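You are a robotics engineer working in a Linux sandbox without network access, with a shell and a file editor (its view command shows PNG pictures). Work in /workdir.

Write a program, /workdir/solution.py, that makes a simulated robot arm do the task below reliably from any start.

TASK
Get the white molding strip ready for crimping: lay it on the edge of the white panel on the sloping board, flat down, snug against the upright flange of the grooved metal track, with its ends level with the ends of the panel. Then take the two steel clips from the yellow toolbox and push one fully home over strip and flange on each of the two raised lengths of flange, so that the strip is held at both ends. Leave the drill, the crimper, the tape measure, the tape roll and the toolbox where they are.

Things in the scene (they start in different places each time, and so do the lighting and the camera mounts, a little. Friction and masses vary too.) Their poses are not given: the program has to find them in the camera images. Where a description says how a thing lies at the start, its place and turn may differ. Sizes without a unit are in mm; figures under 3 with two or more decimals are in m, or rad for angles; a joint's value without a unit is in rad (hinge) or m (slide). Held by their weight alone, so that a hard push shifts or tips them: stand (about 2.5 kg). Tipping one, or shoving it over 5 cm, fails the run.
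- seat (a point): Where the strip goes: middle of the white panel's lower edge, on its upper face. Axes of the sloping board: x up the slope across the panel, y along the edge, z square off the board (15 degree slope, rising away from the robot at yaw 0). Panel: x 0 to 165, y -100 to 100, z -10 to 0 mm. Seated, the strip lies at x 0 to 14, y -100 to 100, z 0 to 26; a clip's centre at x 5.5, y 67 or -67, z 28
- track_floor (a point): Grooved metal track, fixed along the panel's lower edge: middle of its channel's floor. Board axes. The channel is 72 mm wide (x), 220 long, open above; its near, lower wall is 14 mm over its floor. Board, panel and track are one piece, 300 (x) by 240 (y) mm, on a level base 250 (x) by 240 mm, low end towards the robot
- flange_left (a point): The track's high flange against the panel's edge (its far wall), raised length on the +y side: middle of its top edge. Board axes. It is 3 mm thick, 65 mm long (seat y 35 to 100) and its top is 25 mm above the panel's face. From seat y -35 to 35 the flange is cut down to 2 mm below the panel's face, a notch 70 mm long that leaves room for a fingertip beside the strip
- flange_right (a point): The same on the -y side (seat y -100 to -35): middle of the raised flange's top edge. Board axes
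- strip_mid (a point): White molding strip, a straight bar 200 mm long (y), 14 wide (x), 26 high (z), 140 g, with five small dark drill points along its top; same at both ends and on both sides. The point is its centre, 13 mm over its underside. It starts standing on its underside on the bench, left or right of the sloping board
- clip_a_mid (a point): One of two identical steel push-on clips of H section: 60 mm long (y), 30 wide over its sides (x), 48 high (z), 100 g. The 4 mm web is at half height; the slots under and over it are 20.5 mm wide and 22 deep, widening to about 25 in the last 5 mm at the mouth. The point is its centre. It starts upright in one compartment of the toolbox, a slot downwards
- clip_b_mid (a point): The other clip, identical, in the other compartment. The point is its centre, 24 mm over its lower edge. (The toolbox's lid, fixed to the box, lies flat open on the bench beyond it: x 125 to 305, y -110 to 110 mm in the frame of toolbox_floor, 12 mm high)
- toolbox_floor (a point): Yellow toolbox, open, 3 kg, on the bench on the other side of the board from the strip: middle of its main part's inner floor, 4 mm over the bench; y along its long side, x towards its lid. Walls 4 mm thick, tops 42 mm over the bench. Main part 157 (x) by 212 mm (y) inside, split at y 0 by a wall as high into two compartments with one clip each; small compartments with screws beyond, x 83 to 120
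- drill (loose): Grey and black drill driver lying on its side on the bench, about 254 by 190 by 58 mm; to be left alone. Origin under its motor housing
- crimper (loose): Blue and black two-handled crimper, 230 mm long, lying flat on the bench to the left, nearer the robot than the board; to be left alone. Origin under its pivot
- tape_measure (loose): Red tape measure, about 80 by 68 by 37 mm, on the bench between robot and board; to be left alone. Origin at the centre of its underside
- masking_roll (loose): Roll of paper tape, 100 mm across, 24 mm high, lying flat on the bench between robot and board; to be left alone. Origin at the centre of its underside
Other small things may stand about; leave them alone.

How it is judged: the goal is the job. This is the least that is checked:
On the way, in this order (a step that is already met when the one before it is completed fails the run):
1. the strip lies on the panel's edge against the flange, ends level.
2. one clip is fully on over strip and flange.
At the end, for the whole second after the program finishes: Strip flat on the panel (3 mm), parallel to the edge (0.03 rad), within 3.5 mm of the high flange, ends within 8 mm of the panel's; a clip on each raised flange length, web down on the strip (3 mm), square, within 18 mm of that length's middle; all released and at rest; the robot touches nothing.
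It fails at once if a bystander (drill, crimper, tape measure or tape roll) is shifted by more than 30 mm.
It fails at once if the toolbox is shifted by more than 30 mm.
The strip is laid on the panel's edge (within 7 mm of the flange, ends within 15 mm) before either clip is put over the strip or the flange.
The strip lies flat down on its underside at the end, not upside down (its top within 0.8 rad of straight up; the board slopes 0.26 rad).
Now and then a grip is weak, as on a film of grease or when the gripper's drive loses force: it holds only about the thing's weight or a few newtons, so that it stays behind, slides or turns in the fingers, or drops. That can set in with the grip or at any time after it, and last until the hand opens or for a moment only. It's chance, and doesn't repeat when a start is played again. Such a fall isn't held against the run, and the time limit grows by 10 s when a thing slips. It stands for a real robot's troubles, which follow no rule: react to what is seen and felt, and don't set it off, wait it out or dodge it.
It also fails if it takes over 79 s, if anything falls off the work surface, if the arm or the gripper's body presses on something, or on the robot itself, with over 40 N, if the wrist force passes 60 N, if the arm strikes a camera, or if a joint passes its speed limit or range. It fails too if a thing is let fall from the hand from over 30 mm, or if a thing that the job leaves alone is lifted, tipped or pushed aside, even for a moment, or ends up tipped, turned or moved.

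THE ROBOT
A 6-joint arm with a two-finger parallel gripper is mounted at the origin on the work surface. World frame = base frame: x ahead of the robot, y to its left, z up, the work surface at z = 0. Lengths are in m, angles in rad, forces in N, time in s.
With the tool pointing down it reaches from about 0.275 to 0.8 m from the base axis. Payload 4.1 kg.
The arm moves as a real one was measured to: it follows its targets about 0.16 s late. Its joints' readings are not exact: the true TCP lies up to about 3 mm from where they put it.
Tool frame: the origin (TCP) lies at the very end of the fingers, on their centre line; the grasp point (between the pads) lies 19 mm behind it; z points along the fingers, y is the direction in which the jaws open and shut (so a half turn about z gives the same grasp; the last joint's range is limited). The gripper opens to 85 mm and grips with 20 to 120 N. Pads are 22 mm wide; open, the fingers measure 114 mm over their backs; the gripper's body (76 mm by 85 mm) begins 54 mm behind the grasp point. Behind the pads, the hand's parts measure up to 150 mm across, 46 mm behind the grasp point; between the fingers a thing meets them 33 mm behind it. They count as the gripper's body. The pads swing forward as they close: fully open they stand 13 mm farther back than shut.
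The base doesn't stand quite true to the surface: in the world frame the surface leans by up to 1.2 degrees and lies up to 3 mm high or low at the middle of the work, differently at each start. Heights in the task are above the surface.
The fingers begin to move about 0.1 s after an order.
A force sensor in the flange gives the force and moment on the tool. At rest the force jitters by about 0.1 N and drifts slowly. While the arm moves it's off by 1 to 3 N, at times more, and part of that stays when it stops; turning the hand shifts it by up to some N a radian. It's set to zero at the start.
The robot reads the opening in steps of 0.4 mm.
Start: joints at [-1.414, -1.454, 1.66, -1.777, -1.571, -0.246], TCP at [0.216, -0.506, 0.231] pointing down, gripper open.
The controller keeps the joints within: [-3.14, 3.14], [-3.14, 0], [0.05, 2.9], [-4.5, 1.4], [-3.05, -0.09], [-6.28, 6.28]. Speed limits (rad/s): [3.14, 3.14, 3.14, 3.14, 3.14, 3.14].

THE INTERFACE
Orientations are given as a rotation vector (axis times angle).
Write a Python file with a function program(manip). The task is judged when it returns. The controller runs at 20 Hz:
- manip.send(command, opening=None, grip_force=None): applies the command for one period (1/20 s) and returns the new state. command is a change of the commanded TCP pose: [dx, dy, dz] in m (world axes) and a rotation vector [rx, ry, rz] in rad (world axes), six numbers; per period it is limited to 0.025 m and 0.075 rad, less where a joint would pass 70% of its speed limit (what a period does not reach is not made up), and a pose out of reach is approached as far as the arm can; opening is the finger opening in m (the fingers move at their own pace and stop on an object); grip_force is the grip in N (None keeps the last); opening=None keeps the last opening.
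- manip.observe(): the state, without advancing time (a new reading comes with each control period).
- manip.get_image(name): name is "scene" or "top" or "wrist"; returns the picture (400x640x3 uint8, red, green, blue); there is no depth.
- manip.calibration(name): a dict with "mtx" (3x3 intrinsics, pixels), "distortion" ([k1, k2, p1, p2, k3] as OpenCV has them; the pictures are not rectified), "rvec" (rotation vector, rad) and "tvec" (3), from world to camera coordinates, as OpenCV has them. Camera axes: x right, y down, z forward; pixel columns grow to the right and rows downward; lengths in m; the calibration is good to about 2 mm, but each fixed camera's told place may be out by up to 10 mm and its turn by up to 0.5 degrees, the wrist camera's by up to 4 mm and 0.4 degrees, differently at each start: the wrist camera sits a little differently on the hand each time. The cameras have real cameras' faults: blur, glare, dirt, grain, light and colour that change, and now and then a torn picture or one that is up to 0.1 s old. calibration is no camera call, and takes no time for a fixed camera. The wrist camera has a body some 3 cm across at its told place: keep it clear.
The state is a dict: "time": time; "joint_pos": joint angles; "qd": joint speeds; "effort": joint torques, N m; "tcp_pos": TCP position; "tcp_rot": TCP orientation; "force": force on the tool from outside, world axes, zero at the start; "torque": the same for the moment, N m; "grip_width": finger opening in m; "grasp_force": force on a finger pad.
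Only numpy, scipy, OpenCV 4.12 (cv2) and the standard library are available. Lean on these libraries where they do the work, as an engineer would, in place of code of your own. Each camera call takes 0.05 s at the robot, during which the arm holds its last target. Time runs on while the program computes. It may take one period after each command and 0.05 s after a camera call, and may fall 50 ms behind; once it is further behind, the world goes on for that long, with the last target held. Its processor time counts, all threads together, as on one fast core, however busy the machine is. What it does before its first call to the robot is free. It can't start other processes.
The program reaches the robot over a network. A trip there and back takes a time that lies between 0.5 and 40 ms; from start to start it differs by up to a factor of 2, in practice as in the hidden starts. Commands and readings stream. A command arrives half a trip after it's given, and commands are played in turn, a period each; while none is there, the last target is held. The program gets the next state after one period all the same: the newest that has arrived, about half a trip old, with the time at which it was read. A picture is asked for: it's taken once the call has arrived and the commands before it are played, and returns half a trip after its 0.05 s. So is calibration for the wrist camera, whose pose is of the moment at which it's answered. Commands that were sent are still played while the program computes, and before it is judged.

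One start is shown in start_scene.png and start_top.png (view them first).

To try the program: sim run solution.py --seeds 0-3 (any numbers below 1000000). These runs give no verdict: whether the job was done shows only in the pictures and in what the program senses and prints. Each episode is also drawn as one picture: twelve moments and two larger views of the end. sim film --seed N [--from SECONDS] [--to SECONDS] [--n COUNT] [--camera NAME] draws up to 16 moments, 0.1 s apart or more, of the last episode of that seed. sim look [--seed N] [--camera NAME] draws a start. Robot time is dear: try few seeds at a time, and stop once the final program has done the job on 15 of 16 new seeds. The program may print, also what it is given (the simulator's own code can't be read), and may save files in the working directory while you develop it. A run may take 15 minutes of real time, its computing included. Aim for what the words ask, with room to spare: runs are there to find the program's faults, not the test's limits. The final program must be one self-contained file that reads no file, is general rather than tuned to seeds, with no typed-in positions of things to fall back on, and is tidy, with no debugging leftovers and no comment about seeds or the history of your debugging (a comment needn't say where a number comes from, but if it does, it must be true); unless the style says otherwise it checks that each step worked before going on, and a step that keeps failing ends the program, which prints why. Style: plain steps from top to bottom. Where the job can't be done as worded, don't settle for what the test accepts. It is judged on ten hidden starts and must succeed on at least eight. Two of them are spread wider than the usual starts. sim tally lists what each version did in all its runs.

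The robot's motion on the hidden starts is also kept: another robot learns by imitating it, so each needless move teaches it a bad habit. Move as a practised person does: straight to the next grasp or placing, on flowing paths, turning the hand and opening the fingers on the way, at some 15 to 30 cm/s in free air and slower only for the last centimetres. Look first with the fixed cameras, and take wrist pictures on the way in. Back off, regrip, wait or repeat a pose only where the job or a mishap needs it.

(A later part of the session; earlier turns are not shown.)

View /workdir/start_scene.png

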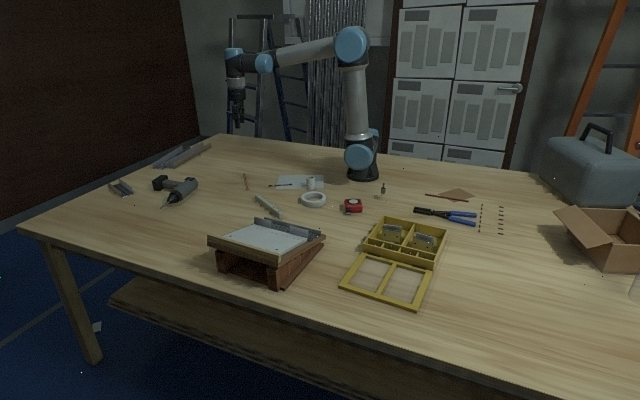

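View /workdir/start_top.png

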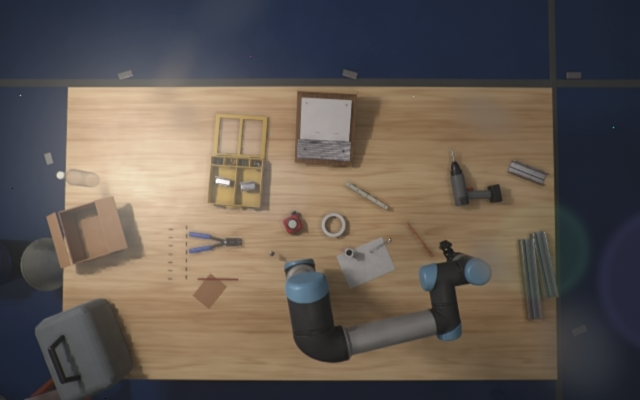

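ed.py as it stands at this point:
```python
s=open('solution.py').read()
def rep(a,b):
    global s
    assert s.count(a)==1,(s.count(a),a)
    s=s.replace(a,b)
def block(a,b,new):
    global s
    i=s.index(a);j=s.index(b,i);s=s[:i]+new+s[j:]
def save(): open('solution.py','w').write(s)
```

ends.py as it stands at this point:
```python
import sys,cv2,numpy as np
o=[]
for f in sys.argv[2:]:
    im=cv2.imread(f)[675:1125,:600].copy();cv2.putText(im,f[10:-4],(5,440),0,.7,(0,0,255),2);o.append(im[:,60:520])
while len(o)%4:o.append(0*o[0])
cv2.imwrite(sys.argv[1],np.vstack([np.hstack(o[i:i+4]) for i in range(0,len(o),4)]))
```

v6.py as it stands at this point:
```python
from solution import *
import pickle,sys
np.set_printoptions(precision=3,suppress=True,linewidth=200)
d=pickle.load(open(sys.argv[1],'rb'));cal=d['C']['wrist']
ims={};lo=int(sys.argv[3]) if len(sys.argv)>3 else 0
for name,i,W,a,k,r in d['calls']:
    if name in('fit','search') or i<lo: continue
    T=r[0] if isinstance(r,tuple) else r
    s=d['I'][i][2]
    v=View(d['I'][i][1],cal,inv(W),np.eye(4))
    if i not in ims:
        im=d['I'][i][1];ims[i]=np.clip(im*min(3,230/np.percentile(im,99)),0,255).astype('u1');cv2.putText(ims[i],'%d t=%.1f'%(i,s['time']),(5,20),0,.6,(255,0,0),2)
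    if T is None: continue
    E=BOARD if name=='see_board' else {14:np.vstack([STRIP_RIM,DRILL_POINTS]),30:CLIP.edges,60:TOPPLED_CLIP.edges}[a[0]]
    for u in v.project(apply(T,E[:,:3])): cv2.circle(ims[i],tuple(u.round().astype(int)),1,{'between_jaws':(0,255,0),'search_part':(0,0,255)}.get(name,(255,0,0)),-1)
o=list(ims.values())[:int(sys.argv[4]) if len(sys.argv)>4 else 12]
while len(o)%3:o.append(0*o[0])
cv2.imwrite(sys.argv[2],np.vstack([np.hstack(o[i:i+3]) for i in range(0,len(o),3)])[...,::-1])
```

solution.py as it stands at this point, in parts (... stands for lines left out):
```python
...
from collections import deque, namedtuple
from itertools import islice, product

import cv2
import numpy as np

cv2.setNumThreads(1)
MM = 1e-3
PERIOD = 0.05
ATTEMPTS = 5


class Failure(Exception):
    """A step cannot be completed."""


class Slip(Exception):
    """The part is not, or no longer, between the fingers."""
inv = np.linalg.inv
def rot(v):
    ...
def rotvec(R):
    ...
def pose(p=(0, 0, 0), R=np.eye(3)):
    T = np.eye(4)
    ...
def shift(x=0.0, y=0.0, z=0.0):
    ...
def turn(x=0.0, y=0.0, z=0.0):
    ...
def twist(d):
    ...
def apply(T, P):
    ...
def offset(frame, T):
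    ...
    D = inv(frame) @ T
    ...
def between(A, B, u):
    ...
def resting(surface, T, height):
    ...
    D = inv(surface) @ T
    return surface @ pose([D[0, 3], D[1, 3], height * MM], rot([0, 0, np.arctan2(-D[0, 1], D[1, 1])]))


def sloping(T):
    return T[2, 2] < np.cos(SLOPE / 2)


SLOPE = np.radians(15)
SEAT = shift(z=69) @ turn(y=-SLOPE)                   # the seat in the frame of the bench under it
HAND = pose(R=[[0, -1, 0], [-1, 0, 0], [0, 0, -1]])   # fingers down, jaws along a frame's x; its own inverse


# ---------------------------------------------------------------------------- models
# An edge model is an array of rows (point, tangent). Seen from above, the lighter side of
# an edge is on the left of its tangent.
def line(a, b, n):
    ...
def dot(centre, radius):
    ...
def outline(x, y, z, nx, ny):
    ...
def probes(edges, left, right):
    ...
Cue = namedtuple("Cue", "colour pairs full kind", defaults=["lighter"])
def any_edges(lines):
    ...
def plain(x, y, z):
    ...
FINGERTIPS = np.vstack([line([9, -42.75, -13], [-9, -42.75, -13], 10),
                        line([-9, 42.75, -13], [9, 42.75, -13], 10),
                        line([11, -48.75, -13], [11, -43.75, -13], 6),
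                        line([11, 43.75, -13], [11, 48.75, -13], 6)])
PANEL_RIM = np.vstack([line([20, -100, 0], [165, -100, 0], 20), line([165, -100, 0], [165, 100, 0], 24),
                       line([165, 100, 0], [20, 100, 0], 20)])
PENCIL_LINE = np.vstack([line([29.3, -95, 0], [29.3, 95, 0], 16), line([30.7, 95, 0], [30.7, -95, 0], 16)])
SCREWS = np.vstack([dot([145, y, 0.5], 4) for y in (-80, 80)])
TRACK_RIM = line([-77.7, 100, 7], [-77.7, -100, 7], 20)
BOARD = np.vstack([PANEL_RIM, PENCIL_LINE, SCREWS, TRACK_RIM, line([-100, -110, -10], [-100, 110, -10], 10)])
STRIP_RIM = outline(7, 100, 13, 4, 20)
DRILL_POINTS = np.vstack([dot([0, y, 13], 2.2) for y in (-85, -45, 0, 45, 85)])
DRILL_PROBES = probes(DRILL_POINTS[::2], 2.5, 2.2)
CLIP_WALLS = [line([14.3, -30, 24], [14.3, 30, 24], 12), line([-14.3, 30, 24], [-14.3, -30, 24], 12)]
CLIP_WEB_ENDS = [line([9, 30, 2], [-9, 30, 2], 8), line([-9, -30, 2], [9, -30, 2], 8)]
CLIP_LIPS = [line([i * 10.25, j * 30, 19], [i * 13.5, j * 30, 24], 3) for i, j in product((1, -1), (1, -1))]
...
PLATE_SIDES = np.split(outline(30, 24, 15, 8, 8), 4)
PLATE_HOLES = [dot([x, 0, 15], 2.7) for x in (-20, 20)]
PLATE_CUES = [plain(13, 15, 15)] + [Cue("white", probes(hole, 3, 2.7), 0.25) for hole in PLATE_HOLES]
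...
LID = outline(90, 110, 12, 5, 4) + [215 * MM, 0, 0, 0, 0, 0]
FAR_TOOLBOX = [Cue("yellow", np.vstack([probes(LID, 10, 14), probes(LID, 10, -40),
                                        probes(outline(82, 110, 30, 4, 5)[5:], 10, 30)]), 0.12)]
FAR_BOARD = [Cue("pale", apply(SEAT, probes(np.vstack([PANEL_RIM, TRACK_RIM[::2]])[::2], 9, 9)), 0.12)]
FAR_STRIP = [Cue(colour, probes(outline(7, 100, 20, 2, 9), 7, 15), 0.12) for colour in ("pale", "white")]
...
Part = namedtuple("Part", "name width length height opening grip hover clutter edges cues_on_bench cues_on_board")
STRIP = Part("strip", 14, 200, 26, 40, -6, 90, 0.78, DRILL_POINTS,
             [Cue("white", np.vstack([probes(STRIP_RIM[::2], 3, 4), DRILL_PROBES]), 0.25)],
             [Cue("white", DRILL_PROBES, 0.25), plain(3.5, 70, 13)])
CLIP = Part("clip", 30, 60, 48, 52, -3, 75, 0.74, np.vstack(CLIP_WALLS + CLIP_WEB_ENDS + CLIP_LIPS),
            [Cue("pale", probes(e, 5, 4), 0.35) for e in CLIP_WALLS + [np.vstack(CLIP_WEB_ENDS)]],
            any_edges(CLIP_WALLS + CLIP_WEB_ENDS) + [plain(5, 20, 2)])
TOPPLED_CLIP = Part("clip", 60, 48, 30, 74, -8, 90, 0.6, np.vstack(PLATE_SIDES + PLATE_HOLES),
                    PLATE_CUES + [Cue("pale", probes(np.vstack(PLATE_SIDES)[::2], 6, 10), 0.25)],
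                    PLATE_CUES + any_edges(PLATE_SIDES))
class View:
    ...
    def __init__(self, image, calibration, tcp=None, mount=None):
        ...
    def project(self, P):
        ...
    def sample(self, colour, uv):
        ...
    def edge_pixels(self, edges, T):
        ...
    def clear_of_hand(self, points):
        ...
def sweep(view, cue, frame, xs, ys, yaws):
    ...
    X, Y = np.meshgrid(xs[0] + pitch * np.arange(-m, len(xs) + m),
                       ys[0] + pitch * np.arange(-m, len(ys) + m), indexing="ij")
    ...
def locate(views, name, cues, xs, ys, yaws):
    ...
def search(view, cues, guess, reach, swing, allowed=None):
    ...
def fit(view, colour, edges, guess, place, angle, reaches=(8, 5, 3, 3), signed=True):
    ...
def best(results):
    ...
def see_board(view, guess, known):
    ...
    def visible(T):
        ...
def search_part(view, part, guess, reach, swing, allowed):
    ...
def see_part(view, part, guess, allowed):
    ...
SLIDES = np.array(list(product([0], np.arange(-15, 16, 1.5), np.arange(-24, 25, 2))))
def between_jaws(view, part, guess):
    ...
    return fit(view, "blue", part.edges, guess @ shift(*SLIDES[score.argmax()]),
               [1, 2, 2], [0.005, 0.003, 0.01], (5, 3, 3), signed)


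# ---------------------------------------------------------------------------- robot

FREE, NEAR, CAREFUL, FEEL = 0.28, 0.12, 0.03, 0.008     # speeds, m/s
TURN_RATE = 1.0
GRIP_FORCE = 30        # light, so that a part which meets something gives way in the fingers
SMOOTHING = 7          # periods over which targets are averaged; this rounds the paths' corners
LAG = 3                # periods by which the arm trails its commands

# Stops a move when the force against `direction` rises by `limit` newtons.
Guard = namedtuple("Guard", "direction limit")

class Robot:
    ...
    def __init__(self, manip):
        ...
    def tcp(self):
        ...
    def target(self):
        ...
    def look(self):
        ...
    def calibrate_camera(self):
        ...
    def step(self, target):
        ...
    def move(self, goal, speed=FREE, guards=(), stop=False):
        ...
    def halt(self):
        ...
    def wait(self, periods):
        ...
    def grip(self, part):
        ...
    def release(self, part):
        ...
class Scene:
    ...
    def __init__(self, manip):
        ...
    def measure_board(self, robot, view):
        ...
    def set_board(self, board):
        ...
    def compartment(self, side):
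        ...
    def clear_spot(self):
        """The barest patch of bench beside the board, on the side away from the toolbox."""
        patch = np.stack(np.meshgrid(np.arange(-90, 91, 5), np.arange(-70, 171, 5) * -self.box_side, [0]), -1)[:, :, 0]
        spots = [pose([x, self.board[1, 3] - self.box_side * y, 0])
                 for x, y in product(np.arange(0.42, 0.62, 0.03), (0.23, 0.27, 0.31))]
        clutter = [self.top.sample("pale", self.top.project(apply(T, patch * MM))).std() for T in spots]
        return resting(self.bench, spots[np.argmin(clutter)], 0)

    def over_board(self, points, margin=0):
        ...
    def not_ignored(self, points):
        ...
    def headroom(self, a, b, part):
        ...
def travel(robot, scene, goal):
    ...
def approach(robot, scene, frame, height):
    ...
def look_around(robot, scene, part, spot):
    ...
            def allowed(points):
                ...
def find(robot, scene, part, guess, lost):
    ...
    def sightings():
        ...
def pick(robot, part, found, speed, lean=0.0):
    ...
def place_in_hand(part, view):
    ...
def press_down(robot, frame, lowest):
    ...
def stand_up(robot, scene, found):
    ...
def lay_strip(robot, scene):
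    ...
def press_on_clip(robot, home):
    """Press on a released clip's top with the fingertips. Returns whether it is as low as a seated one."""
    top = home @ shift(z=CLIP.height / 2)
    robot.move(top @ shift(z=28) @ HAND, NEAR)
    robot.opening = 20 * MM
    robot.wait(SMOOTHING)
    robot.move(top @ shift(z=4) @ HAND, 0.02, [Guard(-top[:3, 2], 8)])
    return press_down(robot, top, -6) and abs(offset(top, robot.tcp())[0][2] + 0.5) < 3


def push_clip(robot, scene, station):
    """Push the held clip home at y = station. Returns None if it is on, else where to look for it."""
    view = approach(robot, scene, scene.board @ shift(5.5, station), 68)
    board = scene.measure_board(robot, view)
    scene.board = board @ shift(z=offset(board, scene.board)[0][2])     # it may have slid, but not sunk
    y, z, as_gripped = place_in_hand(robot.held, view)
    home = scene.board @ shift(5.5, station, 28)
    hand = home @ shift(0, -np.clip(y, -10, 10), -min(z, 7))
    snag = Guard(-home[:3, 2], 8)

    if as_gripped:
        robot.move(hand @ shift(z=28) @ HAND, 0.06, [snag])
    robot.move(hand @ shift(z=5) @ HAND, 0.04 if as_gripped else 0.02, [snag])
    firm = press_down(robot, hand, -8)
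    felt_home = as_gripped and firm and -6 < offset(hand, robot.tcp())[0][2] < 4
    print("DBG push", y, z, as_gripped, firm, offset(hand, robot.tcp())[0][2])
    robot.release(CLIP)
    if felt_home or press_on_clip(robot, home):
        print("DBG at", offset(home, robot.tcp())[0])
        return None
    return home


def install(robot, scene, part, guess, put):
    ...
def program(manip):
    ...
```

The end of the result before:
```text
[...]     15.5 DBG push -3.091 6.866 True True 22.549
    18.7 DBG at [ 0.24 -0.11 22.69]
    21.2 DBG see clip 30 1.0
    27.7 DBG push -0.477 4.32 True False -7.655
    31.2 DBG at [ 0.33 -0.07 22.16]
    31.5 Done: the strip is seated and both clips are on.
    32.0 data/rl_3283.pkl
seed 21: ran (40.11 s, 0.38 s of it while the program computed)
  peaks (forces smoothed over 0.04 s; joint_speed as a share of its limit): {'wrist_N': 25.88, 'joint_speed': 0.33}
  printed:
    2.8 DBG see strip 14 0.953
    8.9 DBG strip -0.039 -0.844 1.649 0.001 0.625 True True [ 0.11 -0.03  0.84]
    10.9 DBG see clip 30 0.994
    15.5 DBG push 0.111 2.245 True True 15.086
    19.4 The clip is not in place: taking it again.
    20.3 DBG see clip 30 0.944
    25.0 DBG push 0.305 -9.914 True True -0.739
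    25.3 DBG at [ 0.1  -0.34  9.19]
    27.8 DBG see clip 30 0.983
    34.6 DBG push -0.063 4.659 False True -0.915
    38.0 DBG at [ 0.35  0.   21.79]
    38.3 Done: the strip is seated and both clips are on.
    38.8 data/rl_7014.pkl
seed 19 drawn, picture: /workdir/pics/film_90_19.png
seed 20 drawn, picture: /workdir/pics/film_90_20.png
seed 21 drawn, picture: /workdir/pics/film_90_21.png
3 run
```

```bash
cd /workdir; sed -i '/print("DBG/d' solution.py; python3 - <<'E'
from ed import *
rep("[0][2] + 0.5) < 3","[0][2] + 1) < 3")
rep('''    if felt_home or press_on_clip(robot, home):
        return None
    return home
''','''    return None if felt_home or press_on_clip(robot, home) else home
''')
rep('''        patch = np.stack(np.meshgrid(np.arange(-90, 91, 5), np.arange(-70, 171, 5) * -self.box_side, [0]), -1)[:, :, 0]
''','''        X, Y = np.meshgrid(np.arange(-90, 91, 5), -self.box_side * np.arange(-70, 171, 5))
        patch = np.dstack([X, Y, 0 * X]) * MM       # the ground that a hand leaning outwards covers
''')
rep("apply(T, patch * MM)","apply(T, patch)")
rep("TURN_RATE = 1.0\n","TURN_RATE = 1.0        # rad/s\n")
rep("ATTEMPTS = 5\n","ATTEMPTS = 5\nSLOPE = np.radians(15)\n");rep("SLOPE = np.radians(15)\nSEAT","SEAT")
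save()
E
awk 'length>120' solution.py; sed -n '/^# -* the scene/,$p' solution.py; sim run solution.py --seeds 200-215 | grep -v drawn
```

```text
# ---------------------------------------------------------------------------- the scene

class Scene:
    """What is known of the bench and the things on it, starting from the fixed cameras."""

    def __init__(self, manip):
        views = [View(manip.get_image(name), manip.calibration(name)) for name in ("top", "scene")]
        stand = locate(views, "board", FAR_BOARD, (0.33, 0.8), (-0.3, 0.3), np.arange(-12, 13) * 0.05)
        self.box = locate(views, "toolbox", FAR_TOOLBOX, (0.25, 0.75), (-0.62, 0.62), np.arange(-15, 16) * 0.06)
        y = stand[1, 3]
        self.box_side = np.sign(self.box[1, 3] - y)
        ys = (-0.65, y - 0.15) if self.box_side > 0 else (y + 0.15, 0.65)
        strip = locate(views, "strip", FAR_STRIP, (0.25, 0.78), ys, np.arange(-22, 23) * 0.07)
        self.strip = strip @ shift(z=STRIP.height / 2)
        self.board, self.bench = stand @ SEAT, np.eye(4)
        self.top, self.board_known = views[0], False
        self.ignored = []       # places where the part being fetched is not to be looked for

    def measure_board(self, robot, view):
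        """The board's pose in a wrist picture, which is retaken at rest if it is of no use."""
        for _ in range(ATTEMPTS):
            board = see_board(view, self.board, self.board_known)
            if board is not None:
                return board
            robot.wait(SMOOTHING)
            view = robot.look()
        raise Failure("the wrist camera does not show the panel")

    def set_board(self, board):
        """Take over a measured board. With the strip's start, it gives the bench's height and lean."""
        if not self.board_known:        # the toolbox was seen with much the same error as the board
            self.box = pose(board[:3, 3] - self.board[:3, 3]) @ self.box
        stand = board @ inv(SEAT)
        _, y, z = offset(stand, self.strip)[0]
        self.bench = stand @ turn(x=0.6 * (z - STRIP.height / 2) / y)
        self.board, self.board_known = board, True

    def compartment(self, side):
        """Where to expect the clip on one side of the toolbox's middle wall."""
        return resting(self.bench, self.box @ shift(y=54 * side), 4 + CLIP.height / 2)

    def clear_spot(self):
        """The barest patch of bench beside the board, on the side away from the toolbox."""
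        X, Y = np.meshgrid(np.arange(-90, 91, 5), -self.box_side * np.arange(-70, 171, 5))
        patch = np.dstack([X, Y, 0 * X]) * MM       # the ground that a hand leaning outwards covers
        spots = [pose([x, self.board[1, 3] - self.box_side * y, 0])
                 for x, y in product(np.arange(0.42, 0.62, 0.03), (0.23, 0.27, 0.31))]
        clutter = [self.top.sample("pale", self.top.project(apply(T, patch))).std() for T in spots]
        return resting(self.bench, spots[np.argmin(clutter)], 0)

    def over_board(self, points, margin=0):
        x, y, _ = np.moveaxis(apply(SEAT @ inv(self.board), points), -1, 0) / MM
        return (np.abs(x - 50) < 150 + margin) & (np.abs(y) < 120 + margin)

    def not_ignored(self, points):
        return np.all([np.linalg.norm(points[..., :2] - T[:2, 3], axis=-1) > 32 * MM for T in self.ignored], 0)

    def headroom(self, a, b, part):
        """Lowest height (m) for the TCP, with or without a part, on the way from a to b."""
        reach, hang = (part.length / 2, part.height / 2 + part.grip) if part else (20, 0)
        path = np.linspace(a[:3, 3], b[:3, 3], 30)
        x = apply(SEAT @ inv(self.board), path[self.over_board(path, reach + 10)])[:, 0] / MM
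        rise = np.tan(SLOPE) * np.clip(x + 0.7 * reach, 0, 200).max(initial=0)
        return self.board[2, 3] + (rise + hang + 52) * MM


# ---------------------------------------------------------------------------- steps

def travel(robot, scene, goal):
    """Back out along the fingers as far as is needed, then cross over to a goal or just behind it."""
    start = robot.target()
    if robot.held or np.linalg.norm(goal[:2, 3] - start[:2, 3]) > 40 * MM:
        level = scene.headroom(start, goal, robot.held)
        lifted, goal = (T @ pose([0, 0, max(level - T[2, 3], 0) / T[2, 2]]) for T in (start, goal))
        if lifted[2, 3] > start[2, 3]:
            robot.move(lifted)
    robot.move(goal)


def approach(robot, scene, frame, height):
    """Come in to `height` mm over a frame, and take a wrist picture while sinking slowly along its z."""
    travel(robot, scene, frame @ shift(z=height + 30) @ HAND)
    robot.move(frame @ shift(z=height + 12) @ HAND, 0.18)
    robot.move(frame @ shift(z=height) @ HAND, CAREFUL)
    return robot.look()


def look_around(robot, scene, part, spot):
    """Yield (posture, rough pose) for likely sightings of a lost part, from pictures taken high over a spot."""
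    for y in (45, 160, -70):
        centre = resting(scene.bench, pose(spot[:3, 3], scene.board[:3, :3]), 0) @ shift(y=y - 45)
        vantage = centre @ shift(0, 45, 230) @ HAND
        radius = np.linalg.norm(vantage[:2, 3])
        vantage[:2, 3] *= np.clip(radius, 0.35, 0.72) / radius
        travel(robot, scene, vantage)
        robot.wait(SMOOTHING + LAG)
        view = robot.look()

        sightings = []
        for posture, surface in product([STRIP] if part is STRIP else [CLIP, TOPPLED_CLIP], [scene.bench, scene.board]):
            def allowed(points):
                return (view.clear_of_hand(points) & scene.not_ignored(points)
                        & (scene.over_board(points) == sloping(surface)))

            guess = resting(surface, centre, posture.height / 2 + 2)
            rough, score = search_part(view, posture, guess, 150, np.pi / 2, allowed)
            sightings.append((rough, score - posture.clutter, posture))
        for rough, margin, posture in sorted(sightings, key=lambda sighting: -sighting[1])[:2]:
            if margin > 0:
                yield posture, rough


def find(robot, scene, part, guess, lost):
    """Come in over the part; returns its posture and pose. If `lost`, the guess is only where it fell from."""
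    def sightings():
        if not lost:
            yield part, guess
        yield from look_around(robot, scene, part, guess)

    for posture, rough in sightings():
        robot.opening = posture.opening * MM
        view = approach(robot, scene, rough, posture.hover)
        found = see_part(view, posture, rough, scene.not_ignored)
        if found is None:
            robot.wait(SMOOTHING)
            found = see_part(robot.look(), posture, rough, scene.not_ignored)
        if found is not None:
            return posture, found
    raise Failure(f"the {part.name} is not seen, or has fallen over in a way that cannot be put right")


def pick(robot, part, found, speed, lean=0.0):
    """Go down on a part and grip it, with the hand leaning about the jaws' axis."""
    frame = found @ turn(x=lean)
    robot.move(frame @ shift(z=part.height / 2 + 18) @ HAND, 0.07 if lean else 0.15)
    if robot.move(frame @ shift(z=part.grip) @ HAND, speed, [Guard(-found[:3, 2], 10)], stop=True):
        robot.move(robot.target() @ shift(z=-4), CAREFUL, stop=True)
    robot.grip(part)


def place_in_hand(part, view):
    """The part's offset (y, z in mm) from the TCP, and whether it still sits as it was gripped."""
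    hand = view.tcp @ HAND
    seen, quality = between_jaws(view, part, hand @ shift(z=-part.grip))
    _, y, z = offset(hand, seen)[0]
    if quality < 0.5:
        return 0, -part.grip, False
    return y, z, abs(y) < 5 and abs(z + part.grip) < 5


def press_down(robot, frame, lowest):
    """Feel down along the frame's z until the part bears firmly. Returns whether it does."""
    x, y, _ = offset(frame, robot.target())[0]
    return bool(robot.move(frame @ shift(x, y, lowest) @ HAND, FEEL, [Guard(-frame[:3, 2], 6)], stop=True))


def stand_up(robot, scene, found):
    """Take a toppled clip by its ends and roll it upright onto the bench. Returns its pose there."""
    side = scene.box_side       # the hand leans away from the board to set the clip down
    pick(robot, TOPPLED_CLIP, found, CAREFUL, lean=-0.42 * side)
    spot = scene.clear_spot()
    hand = shift(z=27) @ turn(x=0.92 * side) @ shift(z=TOPPLED_CLIP.grip) @ HAND
    travel(robot, scene, spot @ shift(z=110) @ hand)
    robot.move(spot @ shift(z=14) @ hand, 0.18)
    robot.move(spot @ shift(z=-12) @ hand, 2 * FEEL, [Guard(-spot[:3, 2], 4)], stop=True)
    robot.release(TOPPLED_CLIP)
    robot.move(spot @ shift(z=45) @ hand @ shift(z=-50), 0.2)
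    return spot @ shift(z=CLIP.height / 2) @ turn(z=np.pi / 2)


def lay_strip(robot, scene):
    """Put the held strip on the seat. Returns None if it is seated, else where to look for it."""
    gap = 3.5
    view = approach(robot, scene, scene.board @ shift(STRIP.width / 2 + gap), 60)
    scene.set_board(scene.measure_board(robot, view))
    y, z, as_gripped = place_in_hand(STRIP, view)
    hand = scene.board @ shift(STRIP.width / 2, -y, STRIP.height / 2 - z)
    panel, flange = Guard(-hand[:3, 2], 7), Guard(-hand[:3, 0], 3)

    # Lower it a little uphill of the flange, ease it over until it touches, then set it down.
    if as_gripped:
        robot.move(hand @ shift(gap, 0, 32) @ HAND, NEAR)
    touched = (robot.move(hand @ shift(gap, 0, 7) @ HAND, 0.07 if as_gripped else CAREFUL, [panel])
               or robot.move(hand @ shift(-1.5, 0, 1) @ HAND, 1.5 * FEEL, [panel, flange], stop=True))
    if touched is panel:
        press_down(robot, hand, -3)
        robot.move(robot.target() @ shift(z=-2), FEEL, stop=True)
    height = offset(hand, robot.target())[0][2]
    if touched is not flange:
        robot.move(hand @ shift(-4, 0, height) @ HAND, FEEL, [flange], stop=True)
    press_down(robot, hand, min(height - 4, -4))
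    robot.release(STRIP)

    for _ in range(2):
        view = robot.look()
        scene.set_board(scene.measure_board(robot, view))
        seat = scene.board @ shift(STRIP.width / 2, 0, STRIP.height / 2)
        strip, quality = between_jaws(view, STRIP, seat)
        (x, y, z), (_, _, skew) = offset(seat, strip)
        if quality > 0.5 and abs(x) < 1.8 and abs(y) < 4 and abs(z) < 4 and abs(skew) < 0.015:
            scene.set_board(scene.board @ shift(z=z))       # the seated strip shows the seat's height best
            return None
        robot.wait(LAG)
    return seat


def press_on_clip(robot, home):
    """Press on a released clip's top with the fingertips. Returns whether it is as low as a seated one."""
    top = home @ shift(z=CLIP.height / 2)
    robot.move(top @ shift(z=28) @ HAND, NEAR)
    robot.opening = 20 * MM
    robot.wait(SMOOTHING)
    robot.move(top @ shift(z=4) @ HAND, 0.02, [Guard(-top[:3, 2], 8)])
    return press_down(robot, top, -6) and abs(offset(top, robot.tcp())[0][2] + 1) < 3


def push_clip(robot, scene, station):
    """Push the held clip home at y = station. Returns None if it is on, else where to look for it."""
    view = approach(robot, scene, scene.board @ shift(5.5, station), 68)
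    board = scene.measure_board(robot, view)
    scene.board = board @ shift(z=offset(board, scene.board)[0][2])     # it may have slid, but not sunk
    y, z, as_gripped = place_in_hand(robot.held, view)
    home = scene.board @ shift(5.5, station, 28)
    hand = home @ shift(0, -np.clip(y, -10, 10), -min(z, 7))
    snag = Guard(-home[:3, 2], 8)

    if as_gripped:
        robot.move(hand @ shift(z=28) @ HAND, 0.06, [snag])
    robot.move(hand @ shift(z=5) @ HAND, 0.04 if as_gripped else 0.02, [snag])
    firm = press_down(robot, hand, -8)
    felt_home = as_gripped and firm and -6 < offset(hand, robot.tcp())[0][2] < 4
    robot.release(CLIP)
    return None if felt_home or press_on_clip(robot, home) else home


def install(robot, scene, part, guess, put):
    """Fetch a part and put it in place, starting over from wherever it ends up if that goes wrong."""
    lost = False
    for attempt in range(ATTEMPTS):
        posture, found = find(robot, scene, part, guess, lost)
        if part is STRIP and attempt == 0:
            scene.strip = found
        try:
            if posture is TOPPLED_CLIP:
                print("The clip lies on its side: standing it up.")
                guess, lost = stand_up(robot, scene, found), False
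                continue
            if part is CLIP and sloping(found):     # keep the fingertips above the strip and the flange
                posture = CLIP._replace(grip=8)
            pick(robot, posture, found, NEAR if attempt == 0 else CAREFUL)
            guess, lost = put(), False
            if guess is None:
                robot.move(robot.target() @ shift(z=-50), 0.2)
                return
            print(f"The {part.name} is not in place: taking it again.")
        except Slip as slip:
            print(f"Trying again: {slip}.")
            lost = posture is TOPPLED_CLIP or np.linalg.norm(robot.tcp()[:2, 3] - found[:2, 3]) > 15 * MM
            guess = robot.tcp() if lost else found
            robot.release(posture)
    raise Failure(f"the {part.name} is still not in place after {ATTEMPTS} tries")


def program(manip):
    robot = Robot(manip)
    try:
        robot.calibrate_camera()
        scene = Scene(manip)

        install(robot, scene, STRIP, scene.strip, lambda: lay_strip(robot, scene))

        # The flange farther from the toolbox comes first, so that no clip is carried over the other.
        far, near = -scene.box_side, scene.box_side
        scene.ignored = [scene.compartment(near)]
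        install(robot, scene, CLIP, scene.compartment(far), lambda: push_clip(robot, scene, 67 * far))
        scene.ignored = [scene.board @ shift(5.5, 67 * far, 28)]
        install(robot, scene, CLIP, scene.compartment(near), lambda: push_clip(robot, scene, 67 * near))

        print("Done: the strip is seated and both clips are on.")
    except Failure as failure:
        print(f"Stopped: {failure}.")
    robot.held = None
    robot.wait(SMOOTHING + LAG)
seed 200: ran (48.78 s, 0.52 s of it while the program computed)
  peaks (forces smoothed over 0.04 s; joint_speed as a share of its limit): {'wrist_N': 46.19, 'joint_speed': 0.31}
  printed:
    The strip is not in place: taking it again.
    The strip is not in place: taking it again.
    The strip is not in place: taking it again.
    The strip is not in place: taking it again.
    The strip is not in place: taking it again.
    Stopped: the strip is still not in place after 5 tries.
seed 201: ran (26.75 s, 0.56 s of it while the program computed)
  peaks (forces smoothed over 0.04 s; joint_speed as a share of its limit): {'wrist_N': 20.68, 'joint_speed': 0.24}
  printed:
    Done: the strip is seated and both clips are on.
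seed 202: ran (28.67 s, 0.53 s of it while the program computed)
  peaks (forces smoothed over 0.04 s; joint_speed as a share of its limit): {'wrist_N': 13.37, 'joint_speed': 0.32}
  printed:
    Done: the strip is seated and both clips are on.
seed 203: ran (27.56 s, 0.55 s of it while the program computed)
  peaks (forces smoothed over 0.04 s; joint_speed as a share of its limit): {'wrist_N': 22.37, 'joint_speed': 0.31}
  printed:
    Done: the strip is seated and both clips are on.
seed 204: ran (29.46 s, 0.47 s of it while the program computed)
  peaks (forces smoothed over 0.04 s; joint_speed as a share of its limit): {'wrist_N': 15.34, 'joint_speed': 0.28}
  printed:
    Done: the strip is seated and both clips are on.
seed 205: ran (28.16 s, 0.54 s of it while the program computed)
  peaks (forces smoothed over 0.04 s; joint_speed as a share of its limit): {'wrist_N': 13.67, 'joint_speed': 0.44}
  printed:
    Done: the strip is seated and both clips are on.
seed 206: ran (31.92 s, 0.33 s of it while the program computed)
  peaks (forces smoothed over 0.04 s; joint_speed as a share of its limit): {'wrist_N': 13.98, 'joint_speed': 0.28}
  printed:
    Done: the strip is seated and both clips are on.
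seed 207: ran (34.58 s, 0.53 s of it while the program computed)
  peaks (forces smoothed over 0.04 s; joint_speed as a share of its limit): {'wrist_N': 12.79, 'joint_speed': 0.3}
  printed:
    Done: the strip is seated and both clips are on.
seed 208: ran (29.05 s, 0.63 s of it while the program computed)
  peaks (forces smoothed over 0.04 s; joint_speed as a share of its limit): {'wrist_N': 14.85, 'joint_speed': 0.24}
  printed:
    Done: the strip is seated and both clips are on.
seed 209: ran (28.78 s, 0.53 s of it while the program computed)
  peaks (forces smoothed over 0.04 s; joint_speed as a share of its limit): {'wrist_N': 14.68, 'joint_speed': 0.34}
  printed:
    Done: the strip is seated and both clips are on.
seed 210: ran (29.64 s, 0.55 s of it while the program computed)
  peaks (forces smoothed over 0.04 s; joint_speed as a share of its limit): {'wrist_N': 22.67, 'joint_speed': 0.32}
  printed:
    Done: the strip is seated and both clips are on.
seed 211: ran (41.33 s, 0.53 s of it while the program computed)
  peaks (forces smoothed over 0.04 s; joint_speed as a share of its limit): {'wrist_N': 19.85, 'joint_speed': 0.22}
  printed:
    Trying again: the clip slipped out of the fingers.
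    Done: the strip is seated and both clips are on.
seed 212: ran (36.96 s, 0.57 s of it while the program computed)
  peaks (forces smoothed over 0.04 s; joint_speed as a share of its limit): {'wrist_N': 14.04, 'joint_speed': 0.28}
  printed:
    Trying again: the clip slipped out of the fingers.
    Done: the strip is seated and both clips are on.
seed 213: ran (27.23 s, 0.53 s of it while the program computed)
  peaks (forces smoothed over 0.04 s; joint_speed as a share of its limit): {'wrist_N': 17.34, 'joint_speed': 0.4}
  printed:
    Done: the strip is seated and both clips are on.
seed 214: ran (39.1 s, 0.6 s of it while the program computed)
  peaks (forces smoothed over 0.04 s; joint_speed as a share of its limit): {'wrist_N': 21.06, 'joint_speed': 0.43}
  printed:
    Trying again: the clip slipped out of the fingers.
    Done: the strip is seated and both clips are on.
seed 215: ran (29.03 s, 0.46 s of it while the program computed)
  peaks (forces smoothed over 0.04 s; joint_speed as a share of its limit): {'wrist_N': 18.98, 'joint_speed': 0.28}
  printed:
    Done: the strip is seated and both clips are on.
16 run
```

```bash
cd /workdir; python3 ends.py c.png $(ls pics/film_*_2[01][0-9].png); cat > dbg.py <<'E'
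import sys
s=open('solution.py').read()
s=s.replace("        if quality > 0.5 and abs(x) < 1.8","        print('DBG strip', x, y, z, skew, quality, as_gripped, touched is flange, offset(hand, robot.tcp())[0])\n        if quality > 0.5 and abs(x) < 1.8")
s=s.replace("    robot.release(CLIP)\n","    print('DBG push', y, z, as_gripped, firm, offset(hand, robot.tcp())[0][2])\n    robot.release(CLIP)\n")
open('dev.py','w').write(s+open('wrap.txt').read()+"\n_TAG='%s';_F=None\n"%sys.argv[1])
E
python3 dbg.py m; sim run dev.py --seeds 200; sim run dev.py --seeds 206-207
```

View /workdir/c.png

```text
seed 200: ran (48.6 s, 0.58 s of it while the program computed)
  peaks (forces smoothed over 0.04 s; joint_speed as a share of its limit): {'wrist_N': 46.99, 'joint_speed': 0.31}
  printed:
    10.5 DBG strip 1.088 0.048 9.645 -0.004 0.75 True False [ 1.56 -0.14 10.08]
    10.7 DBG strip 1.261 0.095 8.713 -0.005 0.719 True False [ 1.57 -0.13 10.12]
    10.9 The strip is not in place: taking it again.
    19.5 DBG strip 0.984 -0.298 9.143 -0.004 0.719 True False [ 0.07 -0.15 11.34]
    19.7 DBG strip 1.079 -0.361 8.939 -0.004 0.719 True False [ 0.08 -0.15 11.38]
    19.9 The strip is not in place: taking it again.
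    28.4 DBG strip 0.889 -0.16 9.278 -0.002 0.75 True False [ 0.35 -0.15 11.73]
    28.6 DBG strip 1.263 -0.23 8.464 -0.004 0.719 True False [ 0.36 -0.14 11.77]
    28.7 The strip is not in place: taking it again.
    37.3 DBG strip 0.972 -0.22 8.91 -0.003 0.719 True False [-0.04 -0.11 11.4 ]
    37.5 DBG strip 1.088 -0.253 8.692 -0.004 0.719 True False [-0.04 -0.11 11.43]
    37.7 The strip is not in place: taking it again.
    46.4 DBG strip 0.929 -0.255 8.881 -0.003 0.719 True False [-0.26 -0.13 11.61]
    46.6 DBG strip 1.115 -0.364 8.535 -0.003 0.781 True False [-0.26 -0.12 11.65]
    46.8 The strip is not in place: taking it again.
    46.8 Stopped: the strip is still not in place after 5 tries.
    47.3 data/rm_3486.pkl
seed 200 drawn, picture: /workdir/pics/film_107_200.png
1 run
seed 206: ran (31.82 s, 0.47 s of it while the program computed)
  peaks (forces smoothed over 0.04 s; joint_speed as a share of its limit): {'wrist_N': 13.38, 'joint_speed': 0.28}
  printed:
    11.7 DBG strip -0.327 -0.231 -0.192 0.004 0.656 True True [ 0.16 -0.04  0.81]
    20.2 DBG push -0.172 3.717 True True 0.428
    29.5 DBG push -0.034 3.385 True True -0.227
    30.0 Done: the strip is seated and both clips are on.
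    30.5 data/rm_8631.pkl
seed 207: ran (45.4 s, 0.47 s of it while the program computed)
  peaks (forces smoothed over 0.04 s; joint_speed as a share of its limit): {'wrist_N': 5.33, 'joint_speed': 0.3}
  printed:
    11.0 DBG strip -0.427 -0.979 -7.652 0.004 0.844 True True [ 0.3 -0.  -4. ]
    11.2 DBG strip -0.448 -1.171 -7.69 0.004 0.75 True True [ 0.3 -0.  -4. ]
    11.3 The strip is not in place: taking it again.
    19.1 DBG strip -0.661 -0.983 -8.419 0.006 0.812 True False [-1.36  0.01 -3.99]
    19.3 DBG strip -0.755 -1.037 -8.4 0.007 0.75 True False [-1.36  0.01 -4.  ]
    19.5 The strip is not in place: taking it again.
    27.1 DBG strip -0.942 -0.892 -8.022 0.008 0.844 True True [-1.02  0.02 -4.  ]
    27.3 DBG strip -0.881 -0.916 -7.68 0.007 0.844 True True [-1.02  0.01 -4.  ]
    27.4 The strip is not in place: taking it again.
    35.2 DBG strip -0.845 -0.982 -7.671 0.007 0.781 True False [-1.32  0.02 -4.  ]
    35.4 DBG strip -0.868 -0.966 -7.974 0.007 0.781 True False [-1.31  0.02 -4.  ]
    35.5 The strip is not in place: taking it again.
    43.2 DBG strip -0.923 -0.904 -7.694 0.007 0.75 True False [-1.19  0.01 -4.  ]
    43.4 DBG strip -0.91 -0.924 -7.85 0.007 0.781 True False [-1.19  0.01 -4.  ]
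    43.6 The strip is not in place: taking it again.
    43.6 Stopped: the strip is still not in place after 5 tries.
    44.1 data/rm_617.pkl
seed 206 drawn, picture: /workdir/pics/film_109_206.png
seed 207 drawn, picture: /workdir/pics/film_109_207.png
2 run
```

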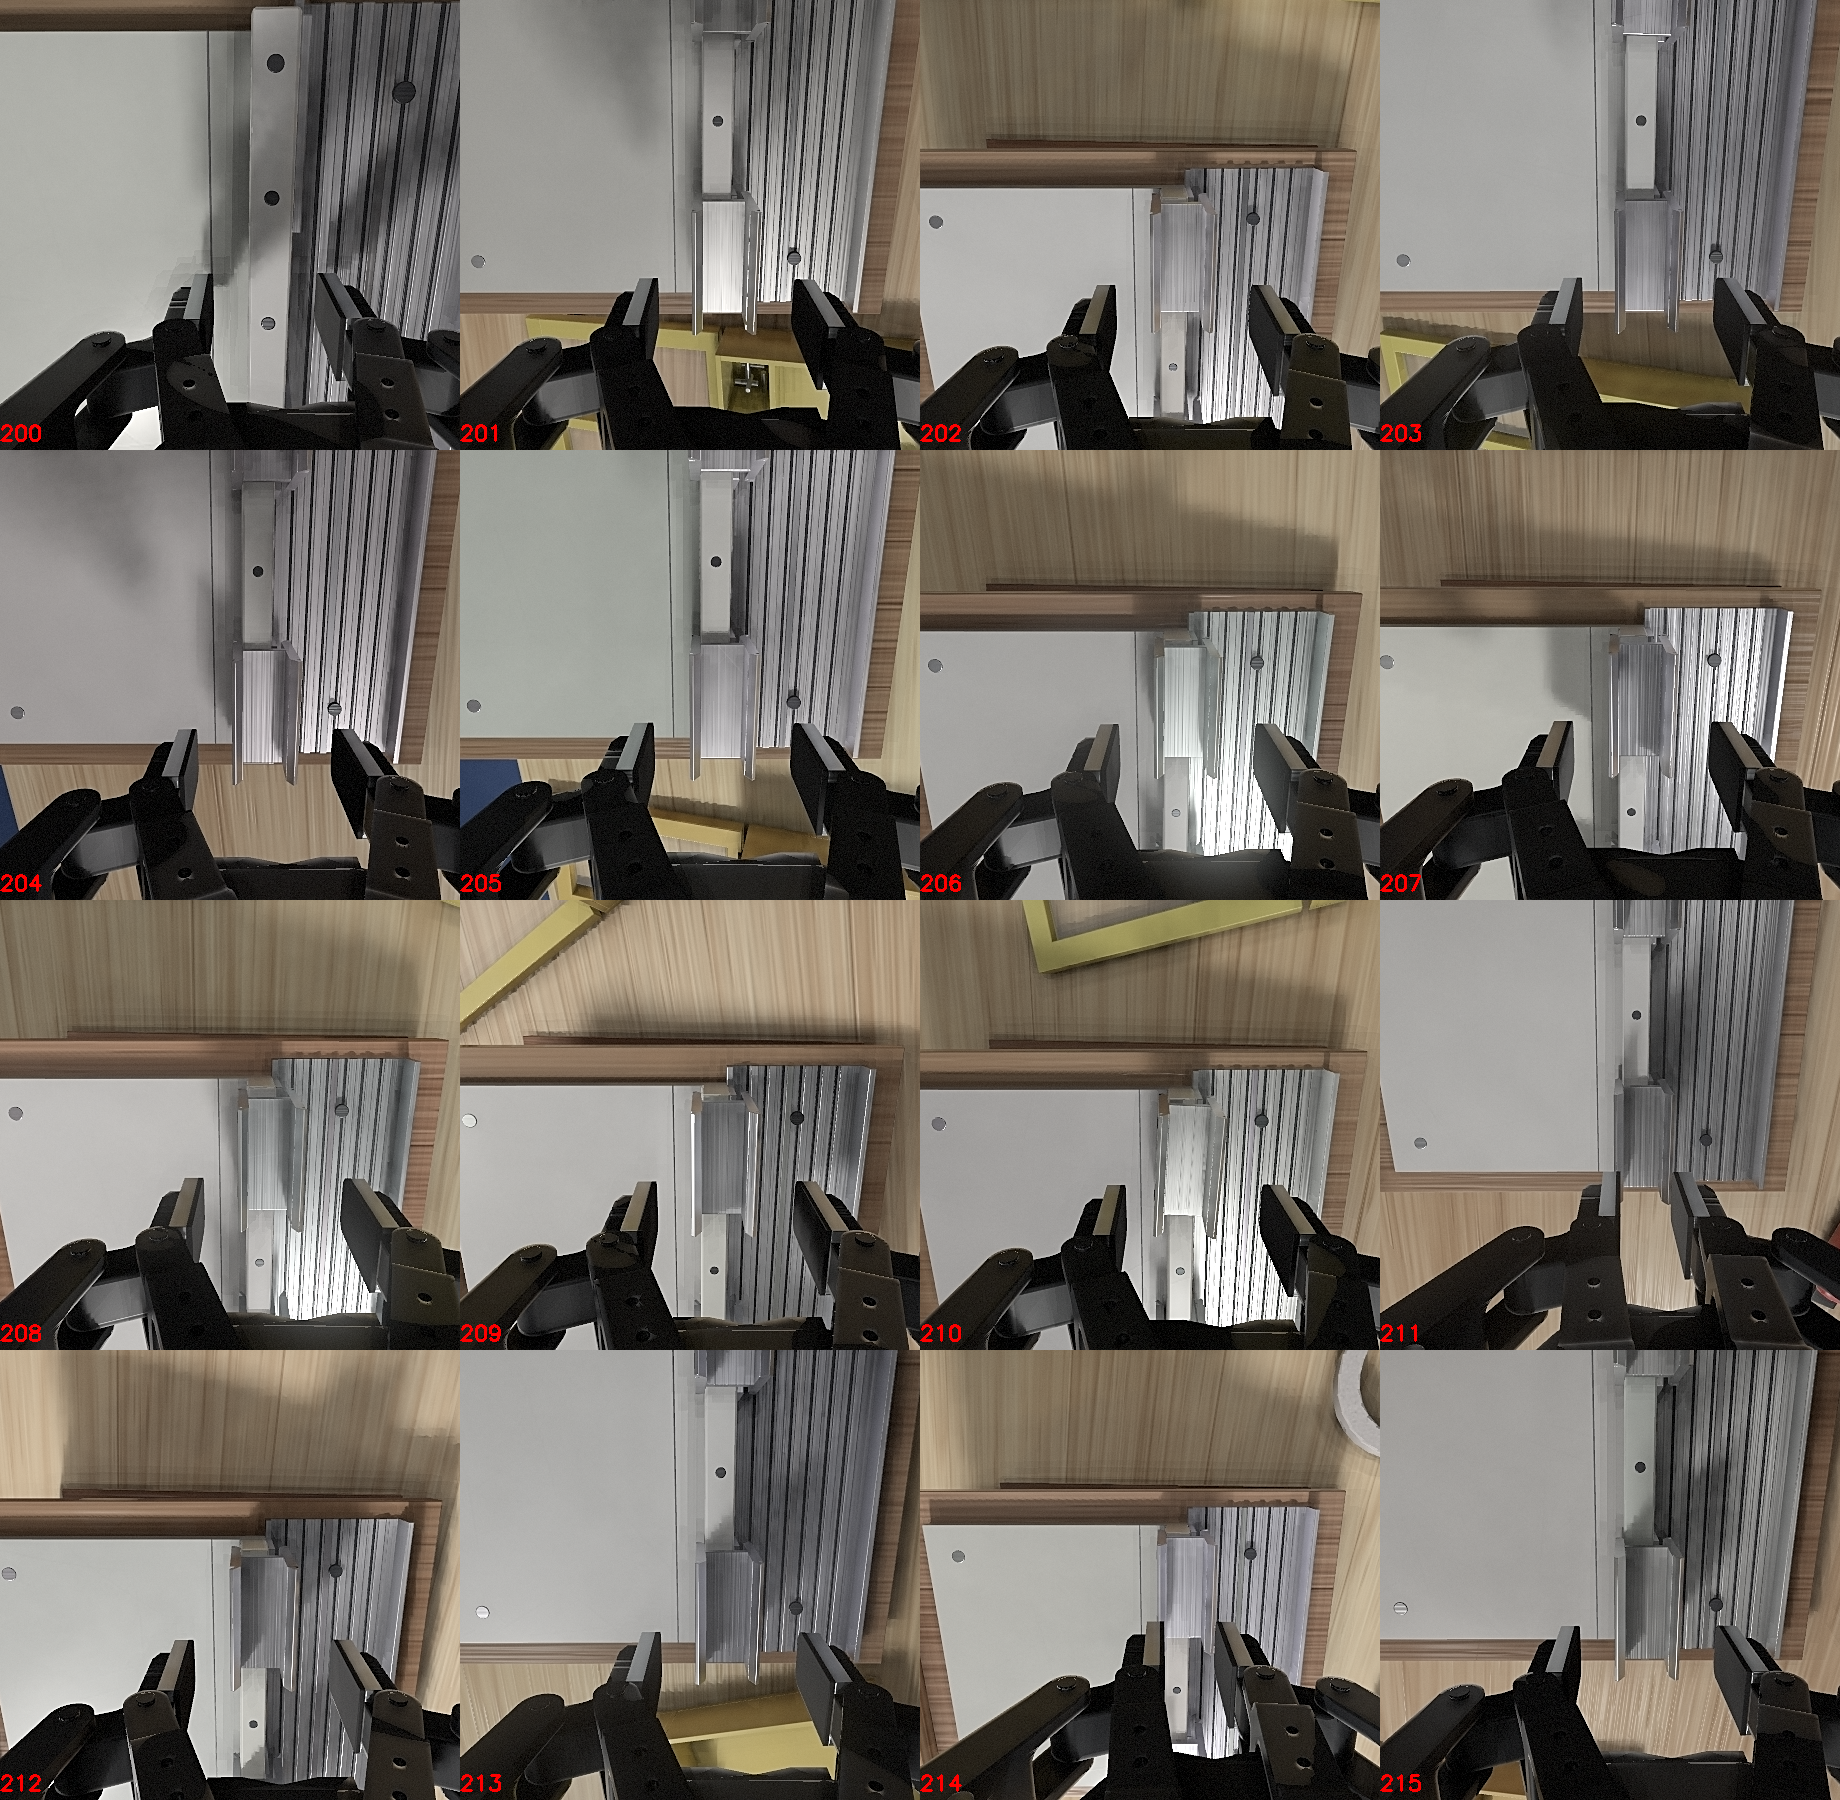

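```bash
cd /workdir; python3 v6.py data/rm_3486.pkl 1.png 4 3; python3 v6.py data/rm_617.pkl 2.png 4 3;  python3 -c "
import cv2,numpy as np;cv2.imwrite('b.png',cv2.resize(np.vstack([cv2.imread('%d.png'%i)[:,:1280] for i in range(1,3)]),None,fx=1.5,fy=1.5))
import pickle
from solution import *
np.set_printoptions(precision=3,suppress=True)
for f in ['3486','617']:
  d=pickle.load(open('data/rm_%s.pkl'%f,'rb'))
  for c in d['calls']:
    if c[1]==4 and c[0] in('fit','search'): print(c[0],c[-1][0][:3,3]*1e3,rotvec(c[-1][0][:3,:3]),c[-1][1])
"
```

View /workdir/b.png

```text
search [693.641 -65.155  71.071] [-0.027 -0.26  -0.09 ] 0.8429073
fit [690.286 -62.88   64.907] [-0.018 -0.34  -0.088] 0.8444444444444444
fit [675.847 -63.253 145.216] [-0.02  -0.26  -0.145] 0.75
search [615.788  60.29   70.553] [ 0.012 -0.262  0.006] 0.90161
fit [618.848  60.895  75.529] [-0.008 -0.209  0.017] 0.8365384615384616
fit [599.177  60.913 146.885] [ 0.007 -0.259  0.046] 0.75
```

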